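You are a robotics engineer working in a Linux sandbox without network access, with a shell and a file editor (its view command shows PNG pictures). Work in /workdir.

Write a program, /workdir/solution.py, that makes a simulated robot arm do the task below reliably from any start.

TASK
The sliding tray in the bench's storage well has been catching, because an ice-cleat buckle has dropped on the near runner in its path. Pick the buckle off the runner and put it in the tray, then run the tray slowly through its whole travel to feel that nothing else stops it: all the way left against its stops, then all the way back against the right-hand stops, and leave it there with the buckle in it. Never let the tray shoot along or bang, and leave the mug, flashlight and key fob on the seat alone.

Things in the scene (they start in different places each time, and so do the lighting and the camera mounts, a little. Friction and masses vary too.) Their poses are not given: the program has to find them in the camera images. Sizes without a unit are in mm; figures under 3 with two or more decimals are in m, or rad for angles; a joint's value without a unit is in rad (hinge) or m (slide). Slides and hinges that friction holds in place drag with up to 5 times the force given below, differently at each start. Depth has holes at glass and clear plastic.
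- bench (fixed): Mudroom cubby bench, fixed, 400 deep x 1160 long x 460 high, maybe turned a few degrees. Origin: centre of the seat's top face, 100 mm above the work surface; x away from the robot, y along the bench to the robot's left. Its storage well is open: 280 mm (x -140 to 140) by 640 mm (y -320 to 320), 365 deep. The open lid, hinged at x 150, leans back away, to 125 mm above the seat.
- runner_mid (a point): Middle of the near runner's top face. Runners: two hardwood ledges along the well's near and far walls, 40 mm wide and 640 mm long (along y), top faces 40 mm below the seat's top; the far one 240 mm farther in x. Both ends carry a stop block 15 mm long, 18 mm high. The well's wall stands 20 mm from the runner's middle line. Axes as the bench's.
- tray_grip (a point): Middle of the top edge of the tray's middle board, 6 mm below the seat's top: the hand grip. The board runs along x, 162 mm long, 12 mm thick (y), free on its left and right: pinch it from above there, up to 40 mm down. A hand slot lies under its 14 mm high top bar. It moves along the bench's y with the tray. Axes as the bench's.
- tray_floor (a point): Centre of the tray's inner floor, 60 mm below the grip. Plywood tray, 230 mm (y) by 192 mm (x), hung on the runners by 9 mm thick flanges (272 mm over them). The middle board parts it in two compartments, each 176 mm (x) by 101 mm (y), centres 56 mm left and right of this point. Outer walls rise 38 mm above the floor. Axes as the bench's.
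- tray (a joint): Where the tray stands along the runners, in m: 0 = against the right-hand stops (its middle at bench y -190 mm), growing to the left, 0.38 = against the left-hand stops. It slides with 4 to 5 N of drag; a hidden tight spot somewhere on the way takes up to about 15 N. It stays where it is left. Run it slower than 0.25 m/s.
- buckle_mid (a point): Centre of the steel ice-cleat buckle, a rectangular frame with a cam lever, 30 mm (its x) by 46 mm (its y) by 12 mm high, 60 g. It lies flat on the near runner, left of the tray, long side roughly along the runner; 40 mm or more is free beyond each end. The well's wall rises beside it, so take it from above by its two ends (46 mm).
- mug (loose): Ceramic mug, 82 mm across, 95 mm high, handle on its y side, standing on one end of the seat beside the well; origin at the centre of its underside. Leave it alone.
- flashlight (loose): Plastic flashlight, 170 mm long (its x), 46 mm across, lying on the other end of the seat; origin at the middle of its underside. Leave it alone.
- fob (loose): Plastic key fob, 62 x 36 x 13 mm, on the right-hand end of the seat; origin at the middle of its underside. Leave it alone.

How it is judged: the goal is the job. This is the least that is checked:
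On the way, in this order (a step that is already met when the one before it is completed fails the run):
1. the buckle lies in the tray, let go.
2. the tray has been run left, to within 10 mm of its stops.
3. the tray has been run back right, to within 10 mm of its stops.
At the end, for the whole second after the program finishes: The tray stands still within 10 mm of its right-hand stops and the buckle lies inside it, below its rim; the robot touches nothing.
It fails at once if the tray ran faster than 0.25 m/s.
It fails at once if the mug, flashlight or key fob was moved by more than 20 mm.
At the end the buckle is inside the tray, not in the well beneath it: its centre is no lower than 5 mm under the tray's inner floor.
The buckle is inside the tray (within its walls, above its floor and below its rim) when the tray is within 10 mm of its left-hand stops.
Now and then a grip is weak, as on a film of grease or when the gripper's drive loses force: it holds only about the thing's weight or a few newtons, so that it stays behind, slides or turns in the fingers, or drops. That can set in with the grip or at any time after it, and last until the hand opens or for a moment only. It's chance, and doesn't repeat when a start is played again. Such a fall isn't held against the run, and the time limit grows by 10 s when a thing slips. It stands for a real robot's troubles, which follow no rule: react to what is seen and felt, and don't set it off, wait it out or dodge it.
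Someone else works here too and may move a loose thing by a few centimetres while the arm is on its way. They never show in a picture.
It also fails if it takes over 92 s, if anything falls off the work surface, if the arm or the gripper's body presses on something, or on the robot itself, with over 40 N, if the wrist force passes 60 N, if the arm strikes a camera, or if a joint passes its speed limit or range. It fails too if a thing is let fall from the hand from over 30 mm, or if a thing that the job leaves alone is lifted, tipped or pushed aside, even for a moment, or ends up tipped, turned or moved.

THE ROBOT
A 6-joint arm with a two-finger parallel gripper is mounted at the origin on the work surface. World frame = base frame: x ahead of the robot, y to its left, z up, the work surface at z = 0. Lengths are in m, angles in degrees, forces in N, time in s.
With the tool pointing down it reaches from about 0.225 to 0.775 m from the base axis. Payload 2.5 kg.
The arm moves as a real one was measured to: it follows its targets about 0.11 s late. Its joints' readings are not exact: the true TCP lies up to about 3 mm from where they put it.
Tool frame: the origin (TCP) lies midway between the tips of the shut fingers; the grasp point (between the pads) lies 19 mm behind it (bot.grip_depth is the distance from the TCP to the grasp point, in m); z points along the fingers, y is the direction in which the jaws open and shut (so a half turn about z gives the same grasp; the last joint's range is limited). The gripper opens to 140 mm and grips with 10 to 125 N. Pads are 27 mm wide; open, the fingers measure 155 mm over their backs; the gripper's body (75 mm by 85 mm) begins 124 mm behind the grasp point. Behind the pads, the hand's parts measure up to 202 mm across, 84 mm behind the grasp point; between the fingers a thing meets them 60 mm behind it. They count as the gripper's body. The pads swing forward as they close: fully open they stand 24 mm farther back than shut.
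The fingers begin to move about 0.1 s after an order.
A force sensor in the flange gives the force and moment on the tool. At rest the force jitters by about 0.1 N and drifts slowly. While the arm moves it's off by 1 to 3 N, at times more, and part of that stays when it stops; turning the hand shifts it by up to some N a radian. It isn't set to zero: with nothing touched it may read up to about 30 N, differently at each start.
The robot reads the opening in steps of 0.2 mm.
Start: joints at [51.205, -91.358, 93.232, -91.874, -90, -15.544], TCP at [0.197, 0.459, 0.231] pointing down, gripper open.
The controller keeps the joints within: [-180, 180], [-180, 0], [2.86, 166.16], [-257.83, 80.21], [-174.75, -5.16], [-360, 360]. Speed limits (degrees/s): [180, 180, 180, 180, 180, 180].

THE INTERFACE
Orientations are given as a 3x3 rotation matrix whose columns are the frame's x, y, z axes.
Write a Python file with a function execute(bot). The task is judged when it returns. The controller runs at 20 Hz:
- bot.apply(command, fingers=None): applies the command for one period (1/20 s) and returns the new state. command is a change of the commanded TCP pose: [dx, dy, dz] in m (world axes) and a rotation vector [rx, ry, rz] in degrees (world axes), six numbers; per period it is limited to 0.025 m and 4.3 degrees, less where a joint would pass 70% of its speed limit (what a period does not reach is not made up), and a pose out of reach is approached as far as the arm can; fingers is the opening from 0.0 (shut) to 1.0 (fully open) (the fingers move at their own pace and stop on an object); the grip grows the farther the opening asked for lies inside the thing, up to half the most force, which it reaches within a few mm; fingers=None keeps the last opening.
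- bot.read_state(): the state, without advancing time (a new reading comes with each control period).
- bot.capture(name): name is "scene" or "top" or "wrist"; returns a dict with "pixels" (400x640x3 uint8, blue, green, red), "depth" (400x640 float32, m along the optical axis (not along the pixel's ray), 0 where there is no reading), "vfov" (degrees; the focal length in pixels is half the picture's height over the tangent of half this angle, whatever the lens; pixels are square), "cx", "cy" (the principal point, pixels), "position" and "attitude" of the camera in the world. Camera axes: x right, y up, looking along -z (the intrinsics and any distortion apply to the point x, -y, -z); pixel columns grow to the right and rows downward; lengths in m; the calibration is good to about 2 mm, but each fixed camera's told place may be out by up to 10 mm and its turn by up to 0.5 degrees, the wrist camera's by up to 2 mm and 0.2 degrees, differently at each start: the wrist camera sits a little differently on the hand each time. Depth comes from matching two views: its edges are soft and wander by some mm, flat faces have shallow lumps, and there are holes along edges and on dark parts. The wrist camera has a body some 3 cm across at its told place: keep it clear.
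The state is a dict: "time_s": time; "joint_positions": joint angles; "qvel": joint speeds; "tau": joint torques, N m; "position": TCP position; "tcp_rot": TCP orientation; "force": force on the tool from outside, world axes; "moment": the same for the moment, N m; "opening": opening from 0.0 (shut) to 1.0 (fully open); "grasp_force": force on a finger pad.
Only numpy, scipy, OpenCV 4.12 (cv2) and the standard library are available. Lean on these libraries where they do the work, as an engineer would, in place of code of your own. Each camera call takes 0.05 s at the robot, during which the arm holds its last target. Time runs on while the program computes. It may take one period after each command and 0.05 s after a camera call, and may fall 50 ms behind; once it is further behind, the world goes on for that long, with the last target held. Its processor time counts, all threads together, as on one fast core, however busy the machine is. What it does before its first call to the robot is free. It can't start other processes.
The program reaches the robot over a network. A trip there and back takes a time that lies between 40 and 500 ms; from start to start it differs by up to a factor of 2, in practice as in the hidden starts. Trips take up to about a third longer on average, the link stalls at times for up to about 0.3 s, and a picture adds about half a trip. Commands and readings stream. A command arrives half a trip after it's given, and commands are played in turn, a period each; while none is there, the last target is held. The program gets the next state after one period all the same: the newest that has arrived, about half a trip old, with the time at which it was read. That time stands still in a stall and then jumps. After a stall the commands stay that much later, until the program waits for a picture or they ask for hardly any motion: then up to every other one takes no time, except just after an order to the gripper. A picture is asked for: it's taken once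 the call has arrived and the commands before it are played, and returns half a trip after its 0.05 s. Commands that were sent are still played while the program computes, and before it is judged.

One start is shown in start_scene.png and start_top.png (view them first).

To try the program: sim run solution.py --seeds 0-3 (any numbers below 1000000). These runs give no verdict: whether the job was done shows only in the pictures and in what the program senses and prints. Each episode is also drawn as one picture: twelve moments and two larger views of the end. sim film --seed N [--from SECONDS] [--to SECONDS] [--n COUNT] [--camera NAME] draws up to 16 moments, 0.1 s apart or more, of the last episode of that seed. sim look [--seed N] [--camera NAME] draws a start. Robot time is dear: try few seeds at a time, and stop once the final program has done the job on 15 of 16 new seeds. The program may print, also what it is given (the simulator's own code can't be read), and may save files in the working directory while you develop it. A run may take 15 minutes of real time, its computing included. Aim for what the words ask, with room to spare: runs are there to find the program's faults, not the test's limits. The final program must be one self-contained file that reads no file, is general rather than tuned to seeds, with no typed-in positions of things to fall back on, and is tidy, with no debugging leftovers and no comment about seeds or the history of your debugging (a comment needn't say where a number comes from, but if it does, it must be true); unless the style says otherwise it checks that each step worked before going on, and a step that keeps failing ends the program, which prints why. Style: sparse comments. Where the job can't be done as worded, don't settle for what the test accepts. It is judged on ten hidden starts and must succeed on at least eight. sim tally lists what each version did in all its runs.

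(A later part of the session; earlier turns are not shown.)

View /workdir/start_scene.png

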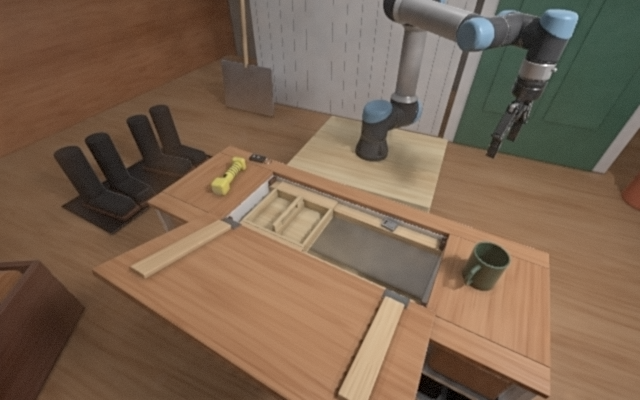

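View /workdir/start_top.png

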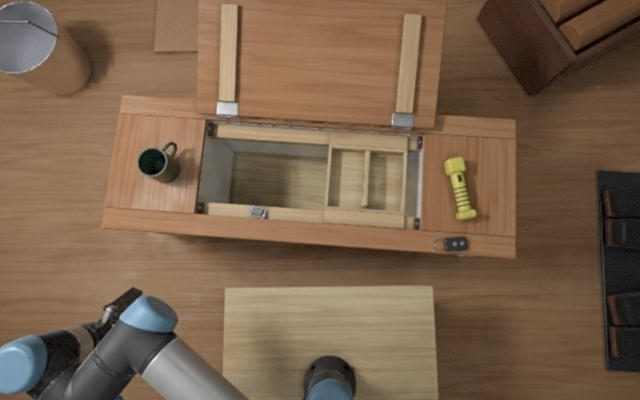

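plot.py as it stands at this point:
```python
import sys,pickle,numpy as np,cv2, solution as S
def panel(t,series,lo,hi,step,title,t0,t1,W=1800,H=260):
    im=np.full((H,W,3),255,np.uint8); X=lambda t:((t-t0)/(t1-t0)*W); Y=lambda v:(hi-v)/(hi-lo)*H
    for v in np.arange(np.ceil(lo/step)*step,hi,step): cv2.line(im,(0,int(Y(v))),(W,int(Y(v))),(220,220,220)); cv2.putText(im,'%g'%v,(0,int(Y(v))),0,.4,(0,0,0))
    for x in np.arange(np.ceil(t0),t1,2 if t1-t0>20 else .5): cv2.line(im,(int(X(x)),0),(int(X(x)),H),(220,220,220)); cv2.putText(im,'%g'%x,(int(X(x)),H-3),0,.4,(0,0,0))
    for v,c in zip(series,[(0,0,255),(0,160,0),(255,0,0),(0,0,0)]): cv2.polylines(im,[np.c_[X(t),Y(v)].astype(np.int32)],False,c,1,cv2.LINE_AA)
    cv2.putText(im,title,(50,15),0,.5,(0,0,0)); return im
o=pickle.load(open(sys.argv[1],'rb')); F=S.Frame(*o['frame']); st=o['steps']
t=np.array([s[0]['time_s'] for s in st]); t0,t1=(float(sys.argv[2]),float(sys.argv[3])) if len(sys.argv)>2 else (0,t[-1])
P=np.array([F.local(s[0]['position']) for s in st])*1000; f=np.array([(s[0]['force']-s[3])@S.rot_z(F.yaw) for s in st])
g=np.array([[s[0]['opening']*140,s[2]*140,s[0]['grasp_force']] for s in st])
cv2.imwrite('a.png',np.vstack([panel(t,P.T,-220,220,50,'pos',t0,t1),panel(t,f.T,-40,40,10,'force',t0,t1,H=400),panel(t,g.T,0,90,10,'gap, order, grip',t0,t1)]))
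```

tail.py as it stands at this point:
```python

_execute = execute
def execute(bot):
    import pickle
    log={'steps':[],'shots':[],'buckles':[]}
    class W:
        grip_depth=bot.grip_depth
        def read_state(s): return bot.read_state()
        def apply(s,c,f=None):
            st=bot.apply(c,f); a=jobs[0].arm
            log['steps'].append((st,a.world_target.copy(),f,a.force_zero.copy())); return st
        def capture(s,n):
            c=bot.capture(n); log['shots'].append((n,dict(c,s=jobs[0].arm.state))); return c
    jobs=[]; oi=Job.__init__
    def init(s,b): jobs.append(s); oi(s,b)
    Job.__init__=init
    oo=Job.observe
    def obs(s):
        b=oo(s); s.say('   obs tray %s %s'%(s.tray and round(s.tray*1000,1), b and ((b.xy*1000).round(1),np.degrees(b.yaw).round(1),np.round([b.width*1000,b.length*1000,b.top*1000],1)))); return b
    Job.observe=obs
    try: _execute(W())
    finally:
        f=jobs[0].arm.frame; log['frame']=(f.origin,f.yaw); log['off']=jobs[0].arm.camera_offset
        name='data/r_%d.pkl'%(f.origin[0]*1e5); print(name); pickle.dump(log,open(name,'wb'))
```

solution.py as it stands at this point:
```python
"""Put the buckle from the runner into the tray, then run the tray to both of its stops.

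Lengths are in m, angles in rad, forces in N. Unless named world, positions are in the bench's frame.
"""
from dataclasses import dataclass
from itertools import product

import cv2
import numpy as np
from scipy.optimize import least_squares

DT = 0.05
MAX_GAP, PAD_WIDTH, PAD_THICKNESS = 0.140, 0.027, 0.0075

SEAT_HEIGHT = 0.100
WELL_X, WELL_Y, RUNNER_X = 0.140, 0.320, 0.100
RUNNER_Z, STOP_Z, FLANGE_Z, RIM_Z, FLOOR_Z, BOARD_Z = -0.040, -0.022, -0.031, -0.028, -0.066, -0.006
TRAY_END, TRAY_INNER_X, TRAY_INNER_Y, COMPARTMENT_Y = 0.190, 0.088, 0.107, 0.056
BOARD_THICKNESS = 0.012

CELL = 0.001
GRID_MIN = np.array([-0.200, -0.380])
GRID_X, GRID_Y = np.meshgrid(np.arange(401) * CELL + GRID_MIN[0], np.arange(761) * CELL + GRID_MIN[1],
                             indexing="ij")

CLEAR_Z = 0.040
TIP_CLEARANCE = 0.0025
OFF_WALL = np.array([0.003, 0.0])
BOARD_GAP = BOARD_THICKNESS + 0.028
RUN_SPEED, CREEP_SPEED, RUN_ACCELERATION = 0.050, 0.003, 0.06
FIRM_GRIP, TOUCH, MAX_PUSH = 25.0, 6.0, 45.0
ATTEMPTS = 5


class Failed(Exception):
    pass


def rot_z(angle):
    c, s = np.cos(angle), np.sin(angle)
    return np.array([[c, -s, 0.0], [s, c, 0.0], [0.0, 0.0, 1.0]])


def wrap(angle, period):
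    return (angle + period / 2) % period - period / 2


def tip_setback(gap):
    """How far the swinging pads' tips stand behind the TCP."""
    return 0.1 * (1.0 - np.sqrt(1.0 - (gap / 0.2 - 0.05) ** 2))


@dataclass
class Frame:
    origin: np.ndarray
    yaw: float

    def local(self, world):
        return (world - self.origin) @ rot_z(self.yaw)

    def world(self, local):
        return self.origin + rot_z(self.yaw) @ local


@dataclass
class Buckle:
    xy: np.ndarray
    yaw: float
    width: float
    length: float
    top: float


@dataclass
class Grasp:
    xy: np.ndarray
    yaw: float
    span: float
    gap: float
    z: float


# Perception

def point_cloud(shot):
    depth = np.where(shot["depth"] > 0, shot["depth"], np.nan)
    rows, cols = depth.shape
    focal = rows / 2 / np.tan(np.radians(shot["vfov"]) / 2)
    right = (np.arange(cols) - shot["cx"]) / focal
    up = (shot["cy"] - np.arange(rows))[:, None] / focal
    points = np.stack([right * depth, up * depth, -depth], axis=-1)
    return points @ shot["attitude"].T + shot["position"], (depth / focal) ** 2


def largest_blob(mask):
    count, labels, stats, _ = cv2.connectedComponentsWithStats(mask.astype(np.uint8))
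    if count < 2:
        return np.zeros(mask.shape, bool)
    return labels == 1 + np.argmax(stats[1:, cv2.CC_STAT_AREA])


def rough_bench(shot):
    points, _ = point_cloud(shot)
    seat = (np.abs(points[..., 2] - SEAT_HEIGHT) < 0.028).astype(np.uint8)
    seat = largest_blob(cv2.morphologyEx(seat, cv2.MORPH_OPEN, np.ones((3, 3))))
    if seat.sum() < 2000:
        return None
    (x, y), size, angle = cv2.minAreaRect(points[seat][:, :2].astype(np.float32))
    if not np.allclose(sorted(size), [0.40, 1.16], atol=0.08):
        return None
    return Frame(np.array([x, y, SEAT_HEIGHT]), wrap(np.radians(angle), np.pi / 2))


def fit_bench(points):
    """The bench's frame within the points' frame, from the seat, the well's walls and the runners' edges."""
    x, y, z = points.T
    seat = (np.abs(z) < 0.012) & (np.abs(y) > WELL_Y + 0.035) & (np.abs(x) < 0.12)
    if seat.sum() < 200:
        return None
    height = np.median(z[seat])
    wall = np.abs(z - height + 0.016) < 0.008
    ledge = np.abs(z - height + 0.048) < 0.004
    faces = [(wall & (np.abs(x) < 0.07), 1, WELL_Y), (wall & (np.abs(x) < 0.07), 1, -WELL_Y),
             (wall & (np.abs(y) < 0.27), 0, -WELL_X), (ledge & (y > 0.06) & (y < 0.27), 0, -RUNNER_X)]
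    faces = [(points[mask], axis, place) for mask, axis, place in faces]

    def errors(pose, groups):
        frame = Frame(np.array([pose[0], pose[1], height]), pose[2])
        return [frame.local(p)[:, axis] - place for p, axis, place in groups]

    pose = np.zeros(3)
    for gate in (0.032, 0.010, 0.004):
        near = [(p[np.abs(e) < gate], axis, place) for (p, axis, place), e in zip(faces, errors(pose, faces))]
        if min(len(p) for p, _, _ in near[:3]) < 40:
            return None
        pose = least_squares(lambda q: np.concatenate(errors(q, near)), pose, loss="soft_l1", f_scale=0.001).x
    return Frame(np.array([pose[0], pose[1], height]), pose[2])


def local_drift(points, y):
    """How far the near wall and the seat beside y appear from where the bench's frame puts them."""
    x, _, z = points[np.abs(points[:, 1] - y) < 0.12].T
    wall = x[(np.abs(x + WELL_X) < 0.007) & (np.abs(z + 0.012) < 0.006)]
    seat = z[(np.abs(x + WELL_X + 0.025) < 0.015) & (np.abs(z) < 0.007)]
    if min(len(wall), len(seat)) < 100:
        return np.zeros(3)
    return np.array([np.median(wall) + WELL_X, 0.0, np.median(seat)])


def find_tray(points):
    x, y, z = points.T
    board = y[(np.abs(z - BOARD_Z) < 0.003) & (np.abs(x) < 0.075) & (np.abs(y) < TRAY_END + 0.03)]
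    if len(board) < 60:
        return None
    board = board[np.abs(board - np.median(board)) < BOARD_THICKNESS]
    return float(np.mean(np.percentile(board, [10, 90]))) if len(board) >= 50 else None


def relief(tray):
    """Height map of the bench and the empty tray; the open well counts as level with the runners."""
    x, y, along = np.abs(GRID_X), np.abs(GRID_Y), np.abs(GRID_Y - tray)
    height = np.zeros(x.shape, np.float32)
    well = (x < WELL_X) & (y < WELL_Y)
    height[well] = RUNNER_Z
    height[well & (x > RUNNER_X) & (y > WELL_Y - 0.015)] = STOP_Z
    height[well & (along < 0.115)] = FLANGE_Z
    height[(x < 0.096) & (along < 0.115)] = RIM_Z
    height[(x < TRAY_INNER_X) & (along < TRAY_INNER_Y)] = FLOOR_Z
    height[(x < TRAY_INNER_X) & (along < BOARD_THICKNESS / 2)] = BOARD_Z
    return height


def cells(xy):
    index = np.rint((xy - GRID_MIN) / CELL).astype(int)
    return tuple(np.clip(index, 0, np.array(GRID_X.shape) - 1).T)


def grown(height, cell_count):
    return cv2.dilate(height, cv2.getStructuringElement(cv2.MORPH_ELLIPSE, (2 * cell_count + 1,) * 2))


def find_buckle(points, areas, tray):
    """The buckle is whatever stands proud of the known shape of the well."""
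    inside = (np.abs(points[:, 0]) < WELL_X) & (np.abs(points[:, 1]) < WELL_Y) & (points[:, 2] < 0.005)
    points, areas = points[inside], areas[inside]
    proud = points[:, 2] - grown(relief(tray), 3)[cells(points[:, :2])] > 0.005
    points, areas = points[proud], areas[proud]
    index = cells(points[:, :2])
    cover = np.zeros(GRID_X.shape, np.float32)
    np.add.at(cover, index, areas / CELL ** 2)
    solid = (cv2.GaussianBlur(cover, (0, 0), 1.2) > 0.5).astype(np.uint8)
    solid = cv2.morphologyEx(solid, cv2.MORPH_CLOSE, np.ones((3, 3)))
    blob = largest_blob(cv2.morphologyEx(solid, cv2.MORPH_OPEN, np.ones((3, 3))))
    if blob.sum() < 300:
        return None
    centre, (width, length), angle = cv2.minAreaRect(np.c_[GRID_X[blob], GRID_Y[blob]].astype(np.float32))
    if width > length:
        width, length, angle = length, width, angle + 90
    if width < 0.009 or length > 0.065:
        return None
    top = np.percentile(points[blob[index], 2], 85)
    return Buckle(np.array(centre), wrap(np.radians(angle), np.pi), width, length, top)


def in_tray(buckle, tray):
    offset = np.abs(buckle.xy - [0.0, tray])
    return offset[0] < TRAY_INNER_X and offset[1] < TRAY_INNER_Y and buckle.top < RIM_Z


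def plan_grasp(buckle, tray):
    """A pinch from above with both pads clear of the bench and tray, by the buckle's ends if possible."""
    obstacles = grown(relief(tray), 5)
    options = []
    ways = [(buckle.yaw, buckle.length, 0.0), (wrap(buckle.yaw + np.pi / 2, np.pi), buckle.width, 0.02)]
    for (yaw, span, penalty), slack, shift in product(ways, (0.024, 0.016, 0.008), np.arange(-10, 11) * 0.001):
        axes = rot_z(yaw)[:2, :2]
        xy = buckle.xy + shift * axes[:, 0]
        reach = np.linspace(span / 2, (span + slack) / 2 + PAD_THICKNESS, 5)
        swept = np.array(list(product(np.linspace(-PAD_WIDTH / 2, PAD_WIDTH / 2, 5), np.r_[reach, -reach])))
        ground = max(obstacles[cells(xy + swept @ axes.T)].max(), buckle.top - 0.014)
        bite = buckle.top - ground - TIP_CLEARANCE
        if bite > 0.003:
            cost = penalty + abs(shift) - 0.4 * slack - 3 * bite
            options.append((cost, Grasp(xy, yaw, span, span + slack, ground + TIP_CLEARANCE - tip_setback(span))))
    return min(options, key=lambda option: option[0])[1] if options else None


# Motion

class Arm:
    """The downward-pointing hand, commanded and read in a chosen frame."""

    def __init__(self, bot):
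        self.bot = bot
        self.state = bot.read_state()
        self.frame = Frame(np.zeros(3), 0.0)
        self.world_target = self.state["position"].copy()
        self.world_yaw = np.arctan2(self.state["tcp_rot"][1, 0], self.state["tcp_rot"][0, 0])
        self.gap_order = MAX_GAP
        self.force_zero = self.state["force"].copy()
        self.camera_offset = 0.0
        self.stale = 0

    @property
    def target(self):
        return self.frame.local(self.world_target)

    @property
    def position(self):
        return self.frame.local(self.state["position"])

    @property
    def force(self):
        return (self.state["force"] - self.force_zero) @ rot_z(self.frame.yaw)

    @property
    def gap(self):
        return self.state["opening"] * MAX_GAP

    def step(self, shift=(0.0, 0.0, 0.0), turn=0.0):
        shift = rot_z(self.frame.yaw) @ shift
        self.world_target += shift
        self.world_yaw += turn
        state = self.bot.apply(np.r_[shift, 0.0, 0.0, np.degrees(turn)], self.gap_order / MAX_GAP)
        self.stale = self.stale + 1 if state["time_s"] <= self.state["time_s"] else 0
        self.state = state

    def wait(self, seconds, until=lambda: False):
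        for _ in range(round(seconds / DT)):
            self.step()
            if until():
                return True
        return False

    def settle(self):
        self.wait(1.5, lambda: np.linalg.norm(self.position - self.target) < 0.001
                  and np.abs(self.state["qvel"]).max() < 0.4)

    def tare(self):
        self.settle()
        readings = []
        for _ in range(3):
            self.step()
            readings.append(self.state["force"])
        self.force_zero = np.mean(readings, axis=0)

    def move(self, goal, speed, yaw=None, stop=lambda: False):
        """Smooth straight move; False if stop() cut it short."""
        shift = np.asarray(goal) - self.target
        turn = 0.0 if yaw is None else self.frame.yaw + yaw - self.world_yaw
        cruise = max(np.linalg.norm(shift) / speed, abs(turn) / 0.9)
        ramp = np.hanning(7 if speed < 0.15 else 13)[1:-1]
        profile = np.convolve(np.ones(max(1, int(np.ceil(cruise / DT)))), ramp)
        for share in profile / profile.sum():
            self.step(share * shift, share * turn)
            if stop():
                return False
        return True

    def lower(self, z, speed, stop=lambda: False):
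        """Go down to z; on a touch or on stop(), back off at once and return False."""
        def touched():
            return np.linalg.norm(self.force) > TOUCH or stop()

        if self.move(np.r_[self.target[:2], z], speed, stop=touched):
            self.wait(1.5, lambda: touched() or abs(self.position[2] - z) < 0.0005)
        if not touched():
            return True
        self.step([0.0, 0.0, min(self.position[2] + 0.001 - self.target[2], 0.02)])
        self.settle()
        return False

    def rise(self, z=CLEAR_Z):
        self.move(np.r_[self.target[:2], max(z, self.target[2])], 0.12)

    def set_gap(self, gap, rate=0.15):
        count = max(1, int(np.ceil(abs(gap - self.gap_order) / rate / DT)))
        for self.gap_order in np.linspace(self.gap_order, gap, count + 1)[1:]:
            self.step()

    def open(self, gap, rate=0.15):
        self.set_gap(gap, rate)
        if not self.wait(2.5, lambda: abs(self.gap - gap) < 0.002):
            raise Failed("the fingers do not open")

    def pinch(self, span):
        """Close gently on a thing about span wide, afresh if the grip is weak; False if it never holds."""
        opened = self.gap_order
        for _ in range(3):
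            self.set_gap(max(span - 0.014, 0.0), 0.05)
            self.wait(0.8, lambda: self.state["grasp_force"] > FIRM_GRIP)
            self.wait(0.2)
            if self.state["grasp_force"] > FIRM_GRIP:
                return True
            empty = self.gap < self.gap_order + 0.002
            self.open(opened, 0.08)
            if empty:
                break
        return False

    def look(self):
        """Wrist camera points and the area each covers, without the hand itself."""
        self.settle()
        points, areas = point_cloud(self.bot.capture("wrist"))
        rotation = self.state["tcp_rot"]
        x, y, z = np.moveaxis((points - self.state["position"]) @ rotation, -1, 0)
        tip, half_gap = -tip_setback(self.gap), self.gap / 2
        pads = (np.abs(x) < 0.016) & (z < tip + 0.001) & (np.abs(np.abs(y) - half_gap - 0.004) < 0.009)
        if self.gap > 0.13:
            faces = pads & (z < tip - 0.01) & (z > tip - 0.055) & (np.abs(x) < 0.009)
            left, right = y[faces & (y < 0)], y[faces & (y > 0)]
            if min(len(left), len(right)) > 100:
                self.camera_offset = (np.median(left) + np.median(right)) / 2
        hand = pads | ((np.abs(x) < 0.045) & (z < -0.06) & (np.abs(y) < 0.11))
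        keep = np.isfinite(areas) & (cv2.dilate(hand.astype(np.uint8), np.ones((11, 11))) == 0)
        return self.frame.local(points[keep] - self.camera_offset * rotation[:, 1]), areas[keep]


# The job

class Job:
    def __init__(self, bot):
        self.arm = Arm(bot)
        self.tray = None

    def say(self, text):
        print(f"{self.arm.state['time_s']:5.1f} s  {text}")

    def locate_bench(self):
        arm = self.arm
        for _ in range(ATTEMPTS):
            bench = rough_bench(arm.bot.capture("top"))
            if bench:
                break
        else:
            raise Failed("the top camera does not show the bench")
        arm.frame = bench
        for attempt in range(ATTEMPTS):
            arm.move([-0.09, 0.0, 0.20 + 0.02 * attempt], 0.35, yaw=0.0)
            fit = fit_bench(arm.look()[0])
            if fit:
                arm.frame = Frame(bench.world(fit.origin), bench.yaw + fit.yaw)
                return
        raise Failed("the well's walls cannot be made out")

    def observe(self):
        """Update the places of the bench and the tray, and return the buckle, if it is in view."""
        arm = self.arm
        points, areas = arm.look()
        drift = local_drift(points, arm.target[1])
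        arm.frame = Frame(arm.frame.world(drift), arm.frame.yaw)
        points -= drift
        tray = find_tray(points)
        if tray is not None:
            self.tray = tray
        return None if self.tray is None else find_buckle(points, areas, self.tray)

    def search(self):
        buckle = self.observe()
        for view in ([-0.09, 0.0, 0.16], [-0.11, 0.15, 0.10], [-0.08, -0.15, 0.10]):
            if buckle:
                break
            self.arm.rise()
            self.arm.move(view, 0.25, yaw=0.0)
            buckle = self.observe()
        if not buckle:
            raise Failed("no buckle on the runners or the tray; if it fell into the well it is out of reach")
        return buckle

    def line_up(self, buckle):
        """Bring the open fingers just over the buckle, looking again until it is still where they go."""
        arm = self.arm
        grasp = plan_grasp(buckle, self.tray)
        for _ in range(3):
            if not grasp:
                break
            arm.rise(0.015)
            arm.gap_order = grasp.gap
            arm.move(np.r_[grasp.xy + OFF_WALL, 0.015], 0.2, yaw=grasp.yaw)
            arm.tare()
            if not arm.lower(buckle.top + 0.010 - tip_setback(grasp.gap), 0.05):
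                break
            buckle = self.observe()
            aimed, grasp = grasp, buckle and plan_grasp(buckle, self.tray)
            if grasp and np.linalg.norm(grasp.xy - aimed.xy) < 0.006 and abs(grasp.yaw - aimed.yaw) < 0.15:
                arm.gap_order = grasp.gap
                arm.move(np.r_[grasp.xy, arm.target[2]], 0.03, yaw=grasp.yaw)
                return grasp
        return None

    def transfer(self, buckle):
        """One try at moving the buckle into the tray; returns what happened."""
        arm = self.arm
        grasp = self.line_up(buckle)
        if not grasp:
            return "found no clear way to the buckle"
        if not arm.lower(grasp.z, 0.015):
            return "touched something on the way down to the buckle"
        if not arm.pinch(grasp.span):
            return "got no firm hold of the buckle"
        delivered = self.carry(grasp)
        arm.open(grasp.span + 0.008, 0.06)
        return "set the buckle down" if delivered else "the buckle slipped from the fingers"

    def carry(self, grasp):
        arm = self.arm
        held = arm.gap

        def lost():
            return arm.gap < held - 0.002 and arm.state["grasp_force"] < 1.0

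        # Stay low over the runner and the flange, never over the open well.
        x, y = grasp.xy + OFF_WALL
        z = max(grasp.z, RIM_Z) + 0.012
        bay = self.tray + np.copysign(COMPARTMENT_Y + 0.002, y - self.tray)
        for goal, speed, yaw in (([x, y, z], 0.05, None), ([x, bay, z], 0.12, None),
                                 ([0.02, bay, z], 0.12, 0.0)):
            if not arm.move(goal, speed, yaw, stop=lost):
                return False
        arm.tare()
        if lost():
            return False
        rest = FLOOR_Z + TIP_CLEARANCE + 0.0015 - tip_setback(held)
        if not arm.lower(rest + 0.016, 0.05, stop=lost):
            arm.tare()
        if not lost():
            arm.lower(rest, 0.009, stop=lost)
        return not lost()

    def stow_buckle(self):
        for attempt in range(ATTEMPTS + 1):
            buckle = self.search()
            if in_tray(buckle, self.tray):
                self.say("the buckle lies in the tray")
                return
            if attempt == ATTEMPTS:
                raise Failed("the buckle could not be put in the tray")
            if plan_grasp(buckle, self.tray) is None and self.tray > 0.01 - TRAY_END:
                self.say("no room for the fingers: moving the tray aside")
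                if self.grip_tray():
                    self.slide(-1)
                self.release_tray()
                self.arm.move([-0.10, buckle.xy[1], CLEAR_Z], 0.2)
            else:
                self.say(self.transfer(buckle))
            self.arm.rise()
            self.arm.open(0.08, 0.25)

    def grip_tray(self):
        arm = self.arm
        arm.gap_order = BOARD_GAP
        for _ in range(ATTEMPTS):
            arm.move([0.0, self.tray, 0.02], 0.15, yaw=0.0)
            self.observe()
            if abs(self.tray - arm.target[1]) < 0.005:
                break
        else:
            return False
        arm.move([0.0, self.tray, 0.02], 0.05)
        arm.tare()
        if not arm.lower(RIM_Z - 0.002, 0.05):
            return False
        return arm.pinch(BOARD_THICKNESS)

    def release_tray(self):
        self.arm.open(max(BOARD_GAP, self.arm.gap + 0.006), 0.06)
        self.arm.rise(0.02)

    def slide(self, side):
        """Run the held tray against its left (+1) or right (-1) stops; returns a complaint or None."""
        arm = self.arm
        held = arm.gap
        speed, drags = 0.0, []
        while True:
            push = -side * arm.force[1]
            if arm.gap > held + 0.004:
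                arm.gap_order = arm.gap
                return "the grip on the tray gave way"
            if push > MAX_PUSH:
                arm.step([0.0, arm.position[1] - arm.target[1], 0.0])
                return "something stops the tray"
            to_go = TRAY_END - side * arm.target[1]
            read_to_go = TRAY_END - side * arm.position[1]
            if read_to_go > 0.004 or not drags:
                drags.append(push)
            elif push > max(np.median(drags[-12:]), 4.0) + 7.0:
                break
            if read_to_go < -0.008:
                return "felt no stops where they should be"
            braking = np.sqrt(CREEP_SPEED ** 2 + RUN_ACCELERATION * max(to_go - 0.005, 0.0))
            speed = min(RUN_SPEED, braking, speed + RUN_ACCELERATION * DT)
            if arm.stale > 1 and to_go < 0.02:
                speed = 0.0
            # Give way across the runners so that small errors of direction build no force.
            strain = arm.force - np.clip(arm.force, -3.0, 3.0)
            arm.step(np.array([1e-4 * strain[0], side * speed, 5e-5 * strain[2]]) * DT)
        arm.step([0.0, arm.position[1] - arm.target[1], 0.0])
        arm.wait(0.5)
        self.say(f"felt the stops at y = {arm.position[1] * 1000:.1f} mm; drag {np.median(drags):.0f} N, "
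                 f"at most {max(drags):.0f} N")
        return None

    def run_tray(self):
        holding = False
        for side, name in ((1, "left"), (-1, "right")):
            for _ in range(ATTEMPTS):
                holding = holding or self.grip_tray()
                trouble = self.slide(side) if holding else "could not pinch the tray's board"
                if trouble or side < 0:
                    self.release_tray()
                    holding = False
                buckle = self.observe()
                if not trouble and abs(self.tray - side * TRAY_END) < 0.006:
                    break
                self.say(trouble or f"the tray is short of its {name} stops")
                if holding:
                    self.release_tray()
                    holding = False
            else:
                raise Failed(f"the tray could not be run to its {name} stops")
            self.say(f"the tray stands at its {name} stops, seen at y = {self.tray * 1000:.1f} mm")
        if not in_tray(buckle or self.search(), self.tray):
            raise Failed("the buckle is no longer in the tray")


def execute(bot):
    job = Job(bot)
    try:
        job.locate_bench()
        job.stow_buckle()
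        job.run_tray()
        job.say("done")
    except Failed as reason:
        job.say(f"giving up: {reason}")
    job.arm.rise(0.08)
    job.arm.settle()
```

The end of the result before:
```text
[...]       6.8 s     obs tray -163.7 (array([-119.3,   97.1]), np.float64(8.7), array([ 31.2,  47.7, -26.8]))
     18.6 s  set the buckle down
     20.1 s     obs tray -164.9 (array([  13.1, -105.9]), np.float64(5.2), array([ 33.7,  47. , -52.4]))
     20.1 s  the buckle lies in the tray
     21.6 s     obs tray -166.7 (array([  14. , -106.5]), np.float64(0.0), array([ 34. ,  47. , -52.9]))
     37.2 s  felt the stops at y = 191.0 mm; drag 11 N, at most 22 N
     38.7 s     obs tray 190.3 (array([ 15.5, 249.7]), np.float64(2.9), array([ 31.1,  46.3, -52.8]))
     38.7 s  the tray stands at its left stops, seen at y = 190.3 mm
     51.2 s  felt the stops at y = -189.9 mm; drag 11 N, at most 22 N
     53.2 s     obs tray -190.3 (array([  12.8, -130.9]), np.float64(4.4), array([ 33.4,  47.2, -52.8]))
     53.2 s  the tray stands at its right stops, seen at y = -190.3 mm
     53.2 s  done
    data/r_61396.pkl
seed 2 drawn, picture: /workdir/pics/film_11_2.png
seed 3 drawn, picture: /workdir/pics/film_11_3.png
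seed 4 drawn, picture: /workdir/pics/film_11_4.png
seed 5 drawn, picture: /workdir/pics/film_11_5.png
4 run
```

```bash
cd /workdir; python3 plot.py data/r_61396.pkl; cp a.png b.png
python3 - <<'E'
t=open('tail.py').read()
t=t.replace("            st=bot.apply(c,f); a=jobs[0].arm\n","""            j=jobs[0]; a=j.arm; x,y,z=a.target
            if a.state['grasp_force']>30 and FAULTS and FAULTS[0][0](j,x,y,z):
                _,inj['n'],inj['g']=FAULTS.pop(0); j.say('INJECT at %s'%(a.target*1000).round())
            if inj['n']>0: inj['n']-=1; f=inj['g']/140
            st=bot.apply(c,f)
""").replace("    jobs=[];","    inj={'n':0}; jobs=[];")
open('tail_inj.py','w').write(t)
E
mk(){ (cat solution.py; echo "FAULTS=[$2]"; cat tail_inj.py) > $1; }
mk i1.py "(lambda j,x,y,z: z>-0.018 and y<j.tray+0.19,4,52),(lambda j,x,y,z: z>-0.018 and y<j.tray+0.085,4,52),(lambda j,x,y,z: j.arm.gap<0.02 and y>0.05,12,50)"
mk i2.py "(lambda j,x,y,z: z>-0.018 and y<j.tray+0.153,4,52),(lambda j,x,y,z: z>-0.018 and x>-0.105,4,52)"
mk i3.py "(lambda j,x,y,z: z>-0.018 and y<j.tray+0.133,4,52)"
sim run i1.py --seeds 6; sim run i2.py --seeds 7;  sim run i3.py --seeds 8
```

View /workdir/b.png

```text
seed 6: ran (54.95 s)
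  peaks (forces smoothed over 0.04 s; joint_speed as a share of its limit): {'wrist_N': 25.31, 'joint_speed': 0.27}
  printed:
      3.3 s     obs tray -100.7 (array([-119. ,  134.1]), np.float64(-6.6), array([ 32.6,  50.3, -27.3]))
      7.5 s     obs tray -100.7 (array([-118.2,  134.4]), np.float64(-7.4), array([ 31.2,  47.6, -27.1]))
     19.2 s  set the buckle down
     20.9 s     obs tray -101.3 (array([ 19.5, -42. ]), np.float64(0.0), array([ 33. ,  48. , -53.3]))
     20.9 s  the buckle lies in the tray
     22.7 s     obs tray -101.7 (array([ 19., -42.]), np.float64(0.0), array([ 32. ,  48. , -53.8]))
     36.8 s  felt the stops at y = 190.4 mm; drag 13 N, at most 24 N
     36.9 s     obs tray 189.6 (array([ 22., 249.]), np.float64(0.0), array([ 30. ,  46. , -53.4]))
     36.9 s  the tray stands at its left stops, seen at y = 189.6 mm
     49.8 s  felt the stops at y = -190.5 mm; drag 12 N, at most 24 N
     51.9 s     obs tray -190.9 (array([  18.4, -132. ]), np.float64(2.3), array([ 30.8,  47.6, -53.7]))
     51.9 s  the tray stands at its right stops, seen at y = -190.9 mm
     51.9 s  done
    data/r_59769.pkl
seed 6 drawn, picture: /workdir/pics/film_12_6.png
1 run
seed 7: stopped at 92.01 s: out of time (92.01 s)
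  peaks (forces smoothed over 0.04 s; joint_speed as a share of its limit): {'wrist_N': 24.16, 'joint_speed': 0.26}
  printed:
      3.0 s     obs tray -146.6 (array([-121.5,  195.9]), np.float64(1.3), array([ 30.1,  49.7, -27.6]))
      7.3 s     obs tray -146.6 (array([-121.,  198.]), np.float64(0.0), array([ 30. ,  48. , -26.8]))
     13.0 s  INJECT at [-117.    1.  -16.]
     14.7 s  the buckle slipped from the fingers
     16.1 s     obs tray -147.5 (array([-115.,   -4.]), np.float64(0.0), array([ 30. ,  46. , -27.1]))
     16.1 s  no room for the fingers: moving the tray aside
     18.4 s     obs tray -150.0 None
     27.5 s  felt the stops at y = -190.6 mm; drag 12 N, at most 13 N
     31.5 s     obs tray -186.6 (array([-116.5,   -4.5]), np.float64(0.0), array([ 33. ,  47. , -26.9]))
     34.6 s     obs tray -186.2 (array([-114.8,   -3.4]), np.float64(1.7), array([ 31.6,  47.5, -26.8]))
     39.9 s  INJECT at [-100. -128.  -16.]
     41.2 s  the buckle slipped from the fingers
     42.3 s     obs tray -189.3 (array([ -97.6, -129.5]), np.float64(-3.8), array([ 33.7,  47.6, -15.5]))
     45.6 s     obs tray -188.5 (array([ -96.6, -129. ]), np.float64(-3.4), array([ 32.2,  47.6, -15. ]))
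     55.4 s  set the buckle down
     57.2 s     obs tray -189.6 (array([  19.6, -130.5]), np.float64(-2.5), array([ 33.8,  46.2, -52.3]))
     57.2 s  the buckle lies in the tray
     58.8 s     obs tray -191.0 (array([  19., -131.]), np.float64(0.0), array([ 32. ,  48. , -52.7]))
     74.9 s  felt the stops at y = 190.3 mm; drag 13 N, at most 25 N
     76.4 s     obs tray 189.8 (array([ 23.5, 249.5]), np.float64(0.0), array([ 31. ,  47. , -52.9]))
     76.4 s  the tray stands at its left stops, seen at y = 189.8 mm
     89.3 s  felt the stops at y = -190.6 mm; drag 12 N, at most 23 N
     91.3 s     obs tray -191.0 (array([  19., -131.]), np.float64(0.0), array([ 32. ,  48. , -52.6]))
     91.3 s  the tray stands at its right stops, seen at y = -191.0 mm
     91.3 s  done
    data/r_60349.pkl
seed 7 drawn, picture: /workdir/pics/film_13_7.png
1 run
seed 8: stopped at 102.01 s: out of time (102.01 s, 0.07 s of it while the program computed)
  peaks (forces smoothed over 0.04 s; joint_speed as a share of its limit): {'wrist_N': 21.12, 'joint_speed': 0.26}
  printed:
      3.3 s     obs tray -106.8 (array([-119.5,  138.5]), np.float64(0.0), array([ 33. ,  47. , -27.4]))
      7.6 s     obs tray -106.8 (array([-119.5,  140.5]), np.float64(0.0), array([ 31. ,  47. , -26.8]))
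     12.8 s  the buckle slipped from the fingers
     14.2 s     obs tray -103.6 (array([-119.5,  139.5]), np.float64(0.0), array([ 31. ,  47. , -26.8]))
     17.6 s     obs tray -103.6 (array([-119.5,  140. ]), np.float64(0.0), array([ 31. ,  46. , -26.8]))
     23.1 s  INJECT at [-116.   26.  -16.]
     24.7 s  the buckle slipped from the fingers
     26.1 s     obs tray -106.6 (array([-115.5,   22.5]), np.float64(0.0), array([ 31. ,  47. , -18.6]))
     29.5 s     obs tray -104.8 (array([-115.3,   24.2]), np.float64(1.5), array([ 30.6,  48.3, -18.8]))
     34.0 s  got no firm hold of the buckle
     35.3 s     obs tray -105.1 (array([-116.5,   35. ]), np.float64(0.0), array([ 31. ,  44. , -26.9]))
     35.3 s  no room for the fingers: moving the tray aside
     37.8 s     obs tray -108.4 None
     47.5 s  felt the stops at y = -188.9 mm; drag 7 N, at most 8 N
     51.7 s     obs tray -185.1 (array([-116.5,   32.5]), np.float64(0.0), array([ 31. ,  49. , -26.9]))
     55.0 s     obs tray -185.1 (array([-116.5,   33. ]), np.float64(0.0), array([ 31. ,  46. , -26.7]))
     67.1 s  set the buckle down
     68.8 s     obs tray -188.1 (array([  20. , -128.5]), np.float64(0.0), array([ 32. ,  47. , -52.1]))
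     68.8 s  the buckle lies in the tray
     70.5 s     obs tray -189.5 (array([  18.5, -128.5]), np.float64(0.0), array([ 33. ,  49. , -52.5]))
     87.0 s  felt the stops at y = 192.0 mm; drag 8 N, at most 20 N
     87.0 s     obs tray 191.6 (array([ 21.9, 252.3]), np.float64(1.8), array([ 31. ,  46.9, -52.7]))
     87.0 s  the tray stands at its left stops, seen at y = 191.6 mm
     99.1 s  felt the stops at y = -188.9 mm; drag 8 N, at most 19 N
    101.1 s     obs tray -189.4 (array([  18. , -128.5]), np.float64(0.0), array([ 34. ,  47. , -52.6]))
    101.1 s  the tray stands at its right stops, seen at y = -189.4 mm
    101.1 s  done
    data/r_59294.pkl
seed 8 drawn, picture: /workdir/pics/film_14_8.png
1 run
```

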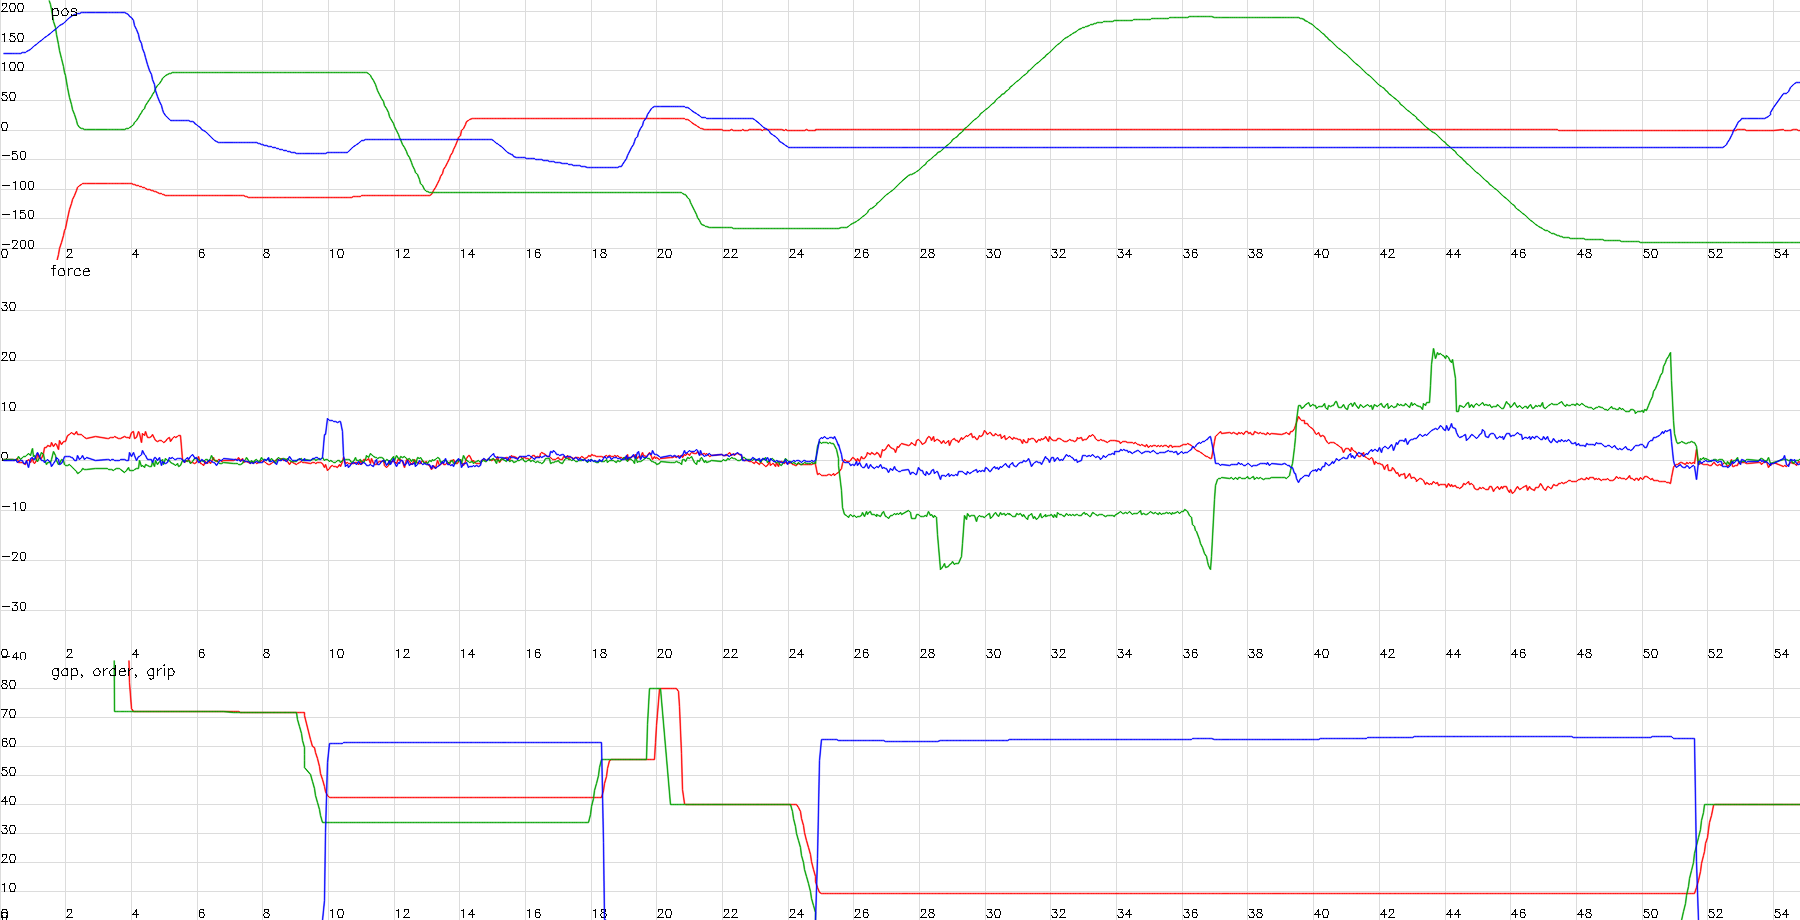

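```bash
cd /workdir; python3 plot.py data/r_59769.pkl 0 30; cp a.png b.png; python3 plot.py data/r_59294.pkl 5 60
```

View /workdir/b.png

View /workdir/a.png

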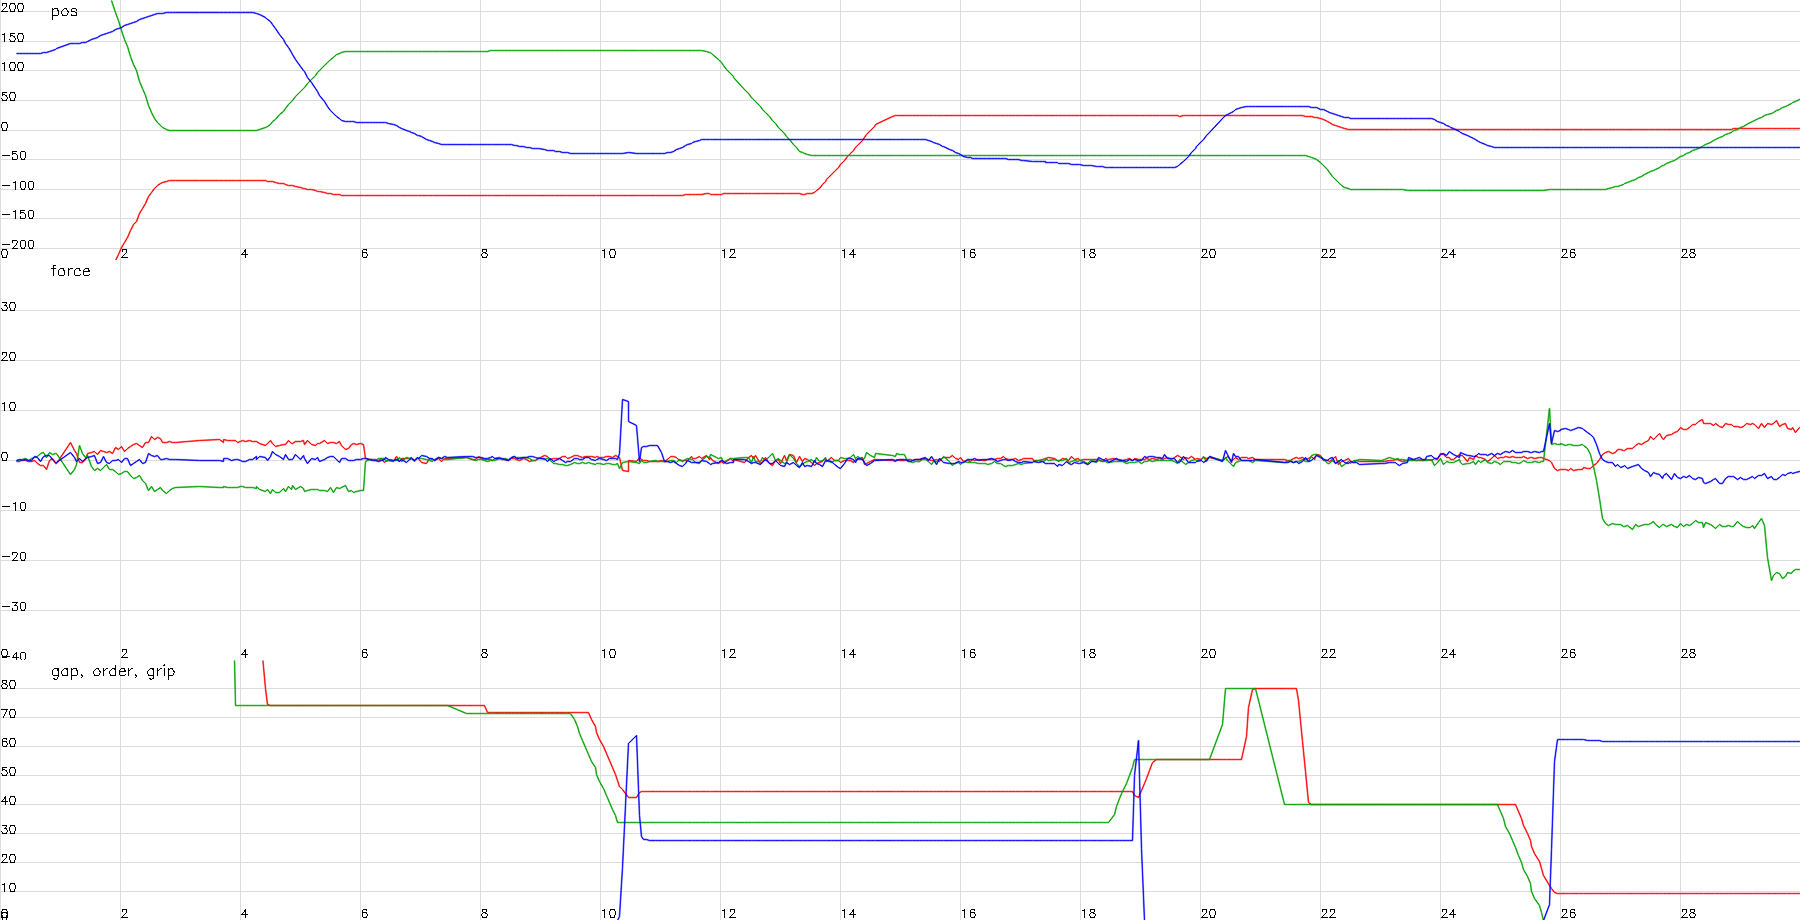

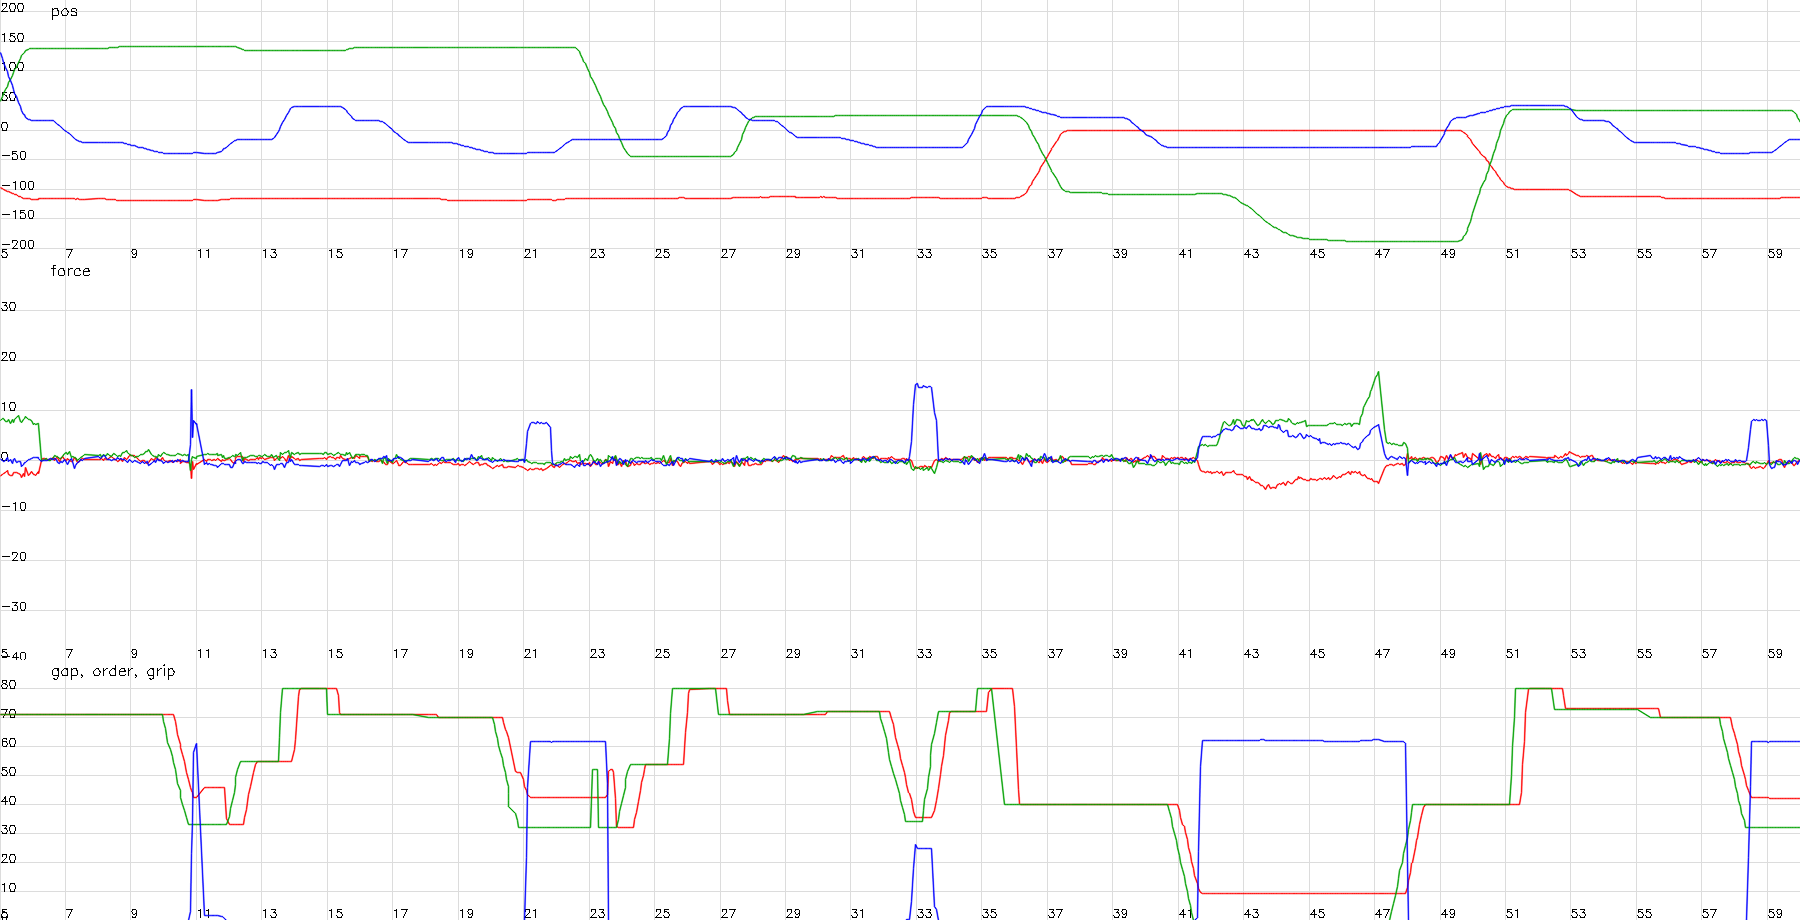

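```bash
cd /workdir; python3 - <<'E'
s=open('solution.py').read()
def rep(a,b):
    global s
    assert s.count(a)==1,a
    s=s.replace(a,b)
def between(a,b,new):
    global s
    i=s.index(a); j=s.index(b,i); s=s[:i]+new+s[j:]
rep("0.050, 0.003, 0.06","0.060, 0.0035, 0.08")
rep("to_go - 0.005, 0.0","to_go - 0.004, 0.0")
rep("self.target) < 0.001\n","self.target) < 0.002\n")
rep("""            if self.state["grasp_force"] > FIRM_GRIP:
                return True
            empty = self.gap < self.gap_order + 0.002
""","""            empty = self.gap < self.gap_order + 0.003
            if not empty and self.state["grasp_force"] > FIRM_GRIP:
                return True
""")
rep("""        self.move(np.r_[self.target[:2], max(z, self.target[2])], 0.12)
""","""        if self.target[2] < z - 0.001:
            self.move(np.r_[self.target[:2], z], 0.14)
""")
rep("""        delivered = self.carry(grasp)
        arm.open(grasp.span + 0.008, 0.06)
        return "set the buckle down" if delivered else "the buckle slipped from the fingers"
""","""        if not self.carry(grasp):
            return "the buckle slipped from the fingers"
        arm.open(grasp.span + 0.008, 0.06)
        return "set the buckle down"
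""")
between("""                self.say("no room for""","            else:\n                self.say(self.transfer",'''                self.say("no room for the fingers: moving the tray aside")
                self.make_room(buckle)
''')
rep("    def stow_buckle(self):",'''    def make_room(self, buckle):
        arm = self.arm
        if self.grip_tray():
            x, y, z = arm.target
            arm.move([x, max(y - 0.035, 0.004 - TRAY_END), z], 0.04)
        self.release_tray()
        arm.move([-0.10, buckle.xy[1], CLEAR_Z], 0.2)

    def stow_buckle(self):''')
rep("self.arm.open(max(BOARD_GAP, self.arm.gap + 0.006), 0.06)","self.arm.open(max(BOARD_GAP, self.arm.gap_order), 0.06)")
rep("                arm.gap_order = arm.gap\n","                # Let go at once, or fingers that regain their force would snatch the tray along.\n                arm.gap_order = 0.09\n")
rep("""    job.arm.rise(0.08)
    job.arm.settle()
""","""        job.arm.rise()
    job.arm.settle()
""")
rep("""        arm.move([0.0, self.tray, 0.02], 0.05)
        arm.tare()
""","""        arm.step([0.0, self.tray - arm.target[1], 0.0])
        arm.tare()
""")
open('solution.py','w').write(s)
E
sed -i "s/grasp_force'\]>30/grasp_force']>15/" tail_inj.py
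mk(){ (cat solution.py; echo "FAULTS=[$2]"; cat tail_inj.py) > $1; }
mk i1.py "(lambda j,x,y,z: z>-0.018 and y<j.tray+0.085,4,52),(lambda j,x,y,z: j.arm.gap<0.02 and y>0.05,5,50)"
mk i2.py "(lambda j,x,y,z: z>-0.018 and y<j.tray+0.15,4,52)"
mk i3.py "(lambda j,x,y,z: z>-0.018 and x>-0.088,4,52)"
sim run i1.py --seeds 9; sim run i2.py --seeds 10;  sim run i3.py --seeds 11
```

```text
seed 9: ran (67.83 s)
  peaks (forces smoothed over 0.04 s; joint_speed as a share of its limit): {'wrist_N': 23.0, 'joint_speed': 0.26}
  printed:
      3.4 s     obs tray -118.5 (array([-116.1,  208.4]), np.float64(2.5), array([ 30. ,  44.5, -28.1]))
      7.6 s     obs tray -118.5 (array([-117.5,  210.5]), np.float64(0.0), array([ 31. ,  47. , -26.9]))
     14.0 s  INJECT at [-114.  -37.  -16.]
     14.7 s  the buckle slipped from the fingers
     16.0 s     obs tray -118.7 (array([-112.9,  -39.1]), np.float64(-2.1), array([ 30.8,  49.6, -16. ]))
     19.1 s     obs tray -118.2 (array([-113.7,  -38.5]), np.float64(-2.3), array([ 32.2,  48.1, -16.1]))
     30.0 s  set the buckle down
     31.6 s     obs tray -119.3 (array([ 22., -60.]), np.float64(0.0), array([ 32. ,  48. , -53.2]))
     31.6 s  the buckle lies in the tray
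     33.4 s     obs tray -120.5 (array([ 22.5, -60. ]), np.float64(0.0), array([ 31. ,  48. , -53.3]))
     40.0 s  INJECT at [  0.  51. -30.]
     42.5 s     obs tray 74.3 (array([ 21.5, 133.5]), np.float64(0.0), array([ 31.,  47., -53.]))
     42.5 s  the grip on the tray gave way
     43.7 s     obs tray 74.2 (array([ 23. , 133.5]), np.float64(0.0), array([ 30. ,  49. , -52.9]))
     53.0 s  felt the stops at y = 190.8 mm; drag 8 N, at most 21 N
     53.1 s     obs tray 190.3 (array([ 23., 250.]), np.float64(0.0), array([ 32. ,  46. , -52.8]))
     53.1 s  the tray stands at its left stops, seen at y = 190.3 mm
     63.6 s  felt the stops at y = -189.9 mm; drag 9 N, at most 20 N
     65.8 s     obs tray -190.4 (array([  22.5, -131. ]), np.float64(0.0), array([ 31. ,  48. , -53.1]))
     65.8 s  the tray stands at its right stops, seen at y = -190.4 mm
     65.8 s  done
    data/r_61275.pkl
seed 9 drawn, picture: /workdir/pics/film_15_9.png
1 run
seed 10: ran (69.48 s)
  peaks (forces smoothed over 0.04 s; joint_speed as a share of its limit): {'wrist_N': 24.21, 'joint_speed': 0.27}
  printed:
      3.2 s     obs tray -132.6 (array([-119.9,  197.1]), np.float64(14.9), array([ 35.2,  50.1, -27.5]))
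      7.3 s     obs tray -132.6 (array([-118.8,  199.7]), np.float64(9.5), array([ 31.6,  46.7, -26.9]))
     13.0 s  INJECT at [-111.   15.  -16.]
     13.7 s  the buckle slipped from the fingers
     15.1 s     obs tray -133.1 (array([-110.5,    8.8]), np.float64(12.0), array([ 32.4,  46.7, -26.9]))
     15.1 s  no room for the fingers: moving the tray aside
     17.3 s     obs tray -134.8 None
     25.2 s     obs tray -165.1 (array([-109.8,   10.7]), np.float64(11.3), array([ 31.2,  48.4, -26.9]))
     28.2 s     obs tray -165.2 (array([-109.9,    9.9]), np.float64(11.0), array([ 31.8,  46.2, -26.7]))
     39.4 s  set the buckle down
     40.8 s     obs tray -167.4 (array([  21. , -106.5]), np.float64(0.0), array([ 32. ,  47. , -52.5]))
     40.8 s  the buckle lies in the tray
     42.3 s     obs tray -168.9 (array([  20.5, -107.5]), np.float64(0.0), array([ 33. ,  47. , -52.9]))
     55.2 s  felt the stops at y = 190.4 mm; drag 10 N, at most 21 N
     55.3 s     obs tray 190.1 (array([ 23.5, 251. ]), np.float64(0.0), array([ 31. ,  46. , -52.9]))
     55.3 s  the tray stands at its left stops, seen at y = 190.1 mm
     65.7 s  felt the stops at y = -190.4 mm; drag 10 N, at most 22 N
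     67.7 s     obs tray -190.9 (array([  21. , -129.5]), np.float64(0.0), array([ 32. ,  47. , -52.9]))
     67.7 s  the tray stands at its right stops, seen at y = -190.9 mm
     67.7 s  done
    data/r_61596.pkl
seed 10 drawn, picture: /workdir/pics/film_16_10.png
1 run
seed 11: ran (45.88 s, 0.05 s of it while the program computed)
  peaks (forces smoothed over 0.04 s; joint_speed as a share of its limit): {'wrist_N': 20.92, 'joint_speed': 0.27}
  printed:
      2.8 s     obs tray -157.7 (array([-120.5,  106.5]), np.float64(0.0), array([ 31. ,  47. , -27.6]))
      6.6 s     obs tray -157.7 (array([-120.8,  108.6]), np.float64(3.0), array([ 31.4,  46.4, -26.8]))
     12.8 s  INJECT at [ -85. -100.  -16.]
     13.3 s  the buckle slipped from the fingers
     14.6 s     obs tray -158.5 (array([-40.5, -89. ]), np.float64(12.1), array([ 32.9,  47.1, -54.8]))
     14.6 s  the buckle lies in the tray
     16.2 s     obs tray -159.9 None
     29.3 s  felt the stops at y = 191.5 mm; drag 9 N, at most 22 N
     29.4 s     obs tray 190.7 None
     29.4 s  the tray stands at its left stops, seen at y = 190.7 mm
     39.4 s  felt the stops at y = -189.5 mm; drag 9 N, at most 21 N
     41.4 s     obs tray -190.3 None
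     41.4 s  the tray stands at its right stops, seen at y = -190.3 mm
     41.7 s     obs tray -190.2 None
     44.1 s     obs tray -187.7 (array([ -42., -118.]), np.float64(11.3), array([ 35.3,  51.4, -54.7]))
     44.1 s  done
    data/r_58280.pkl
seed 11 drawn, picture: /workdir/pics/film_17_11.png
1 run
```

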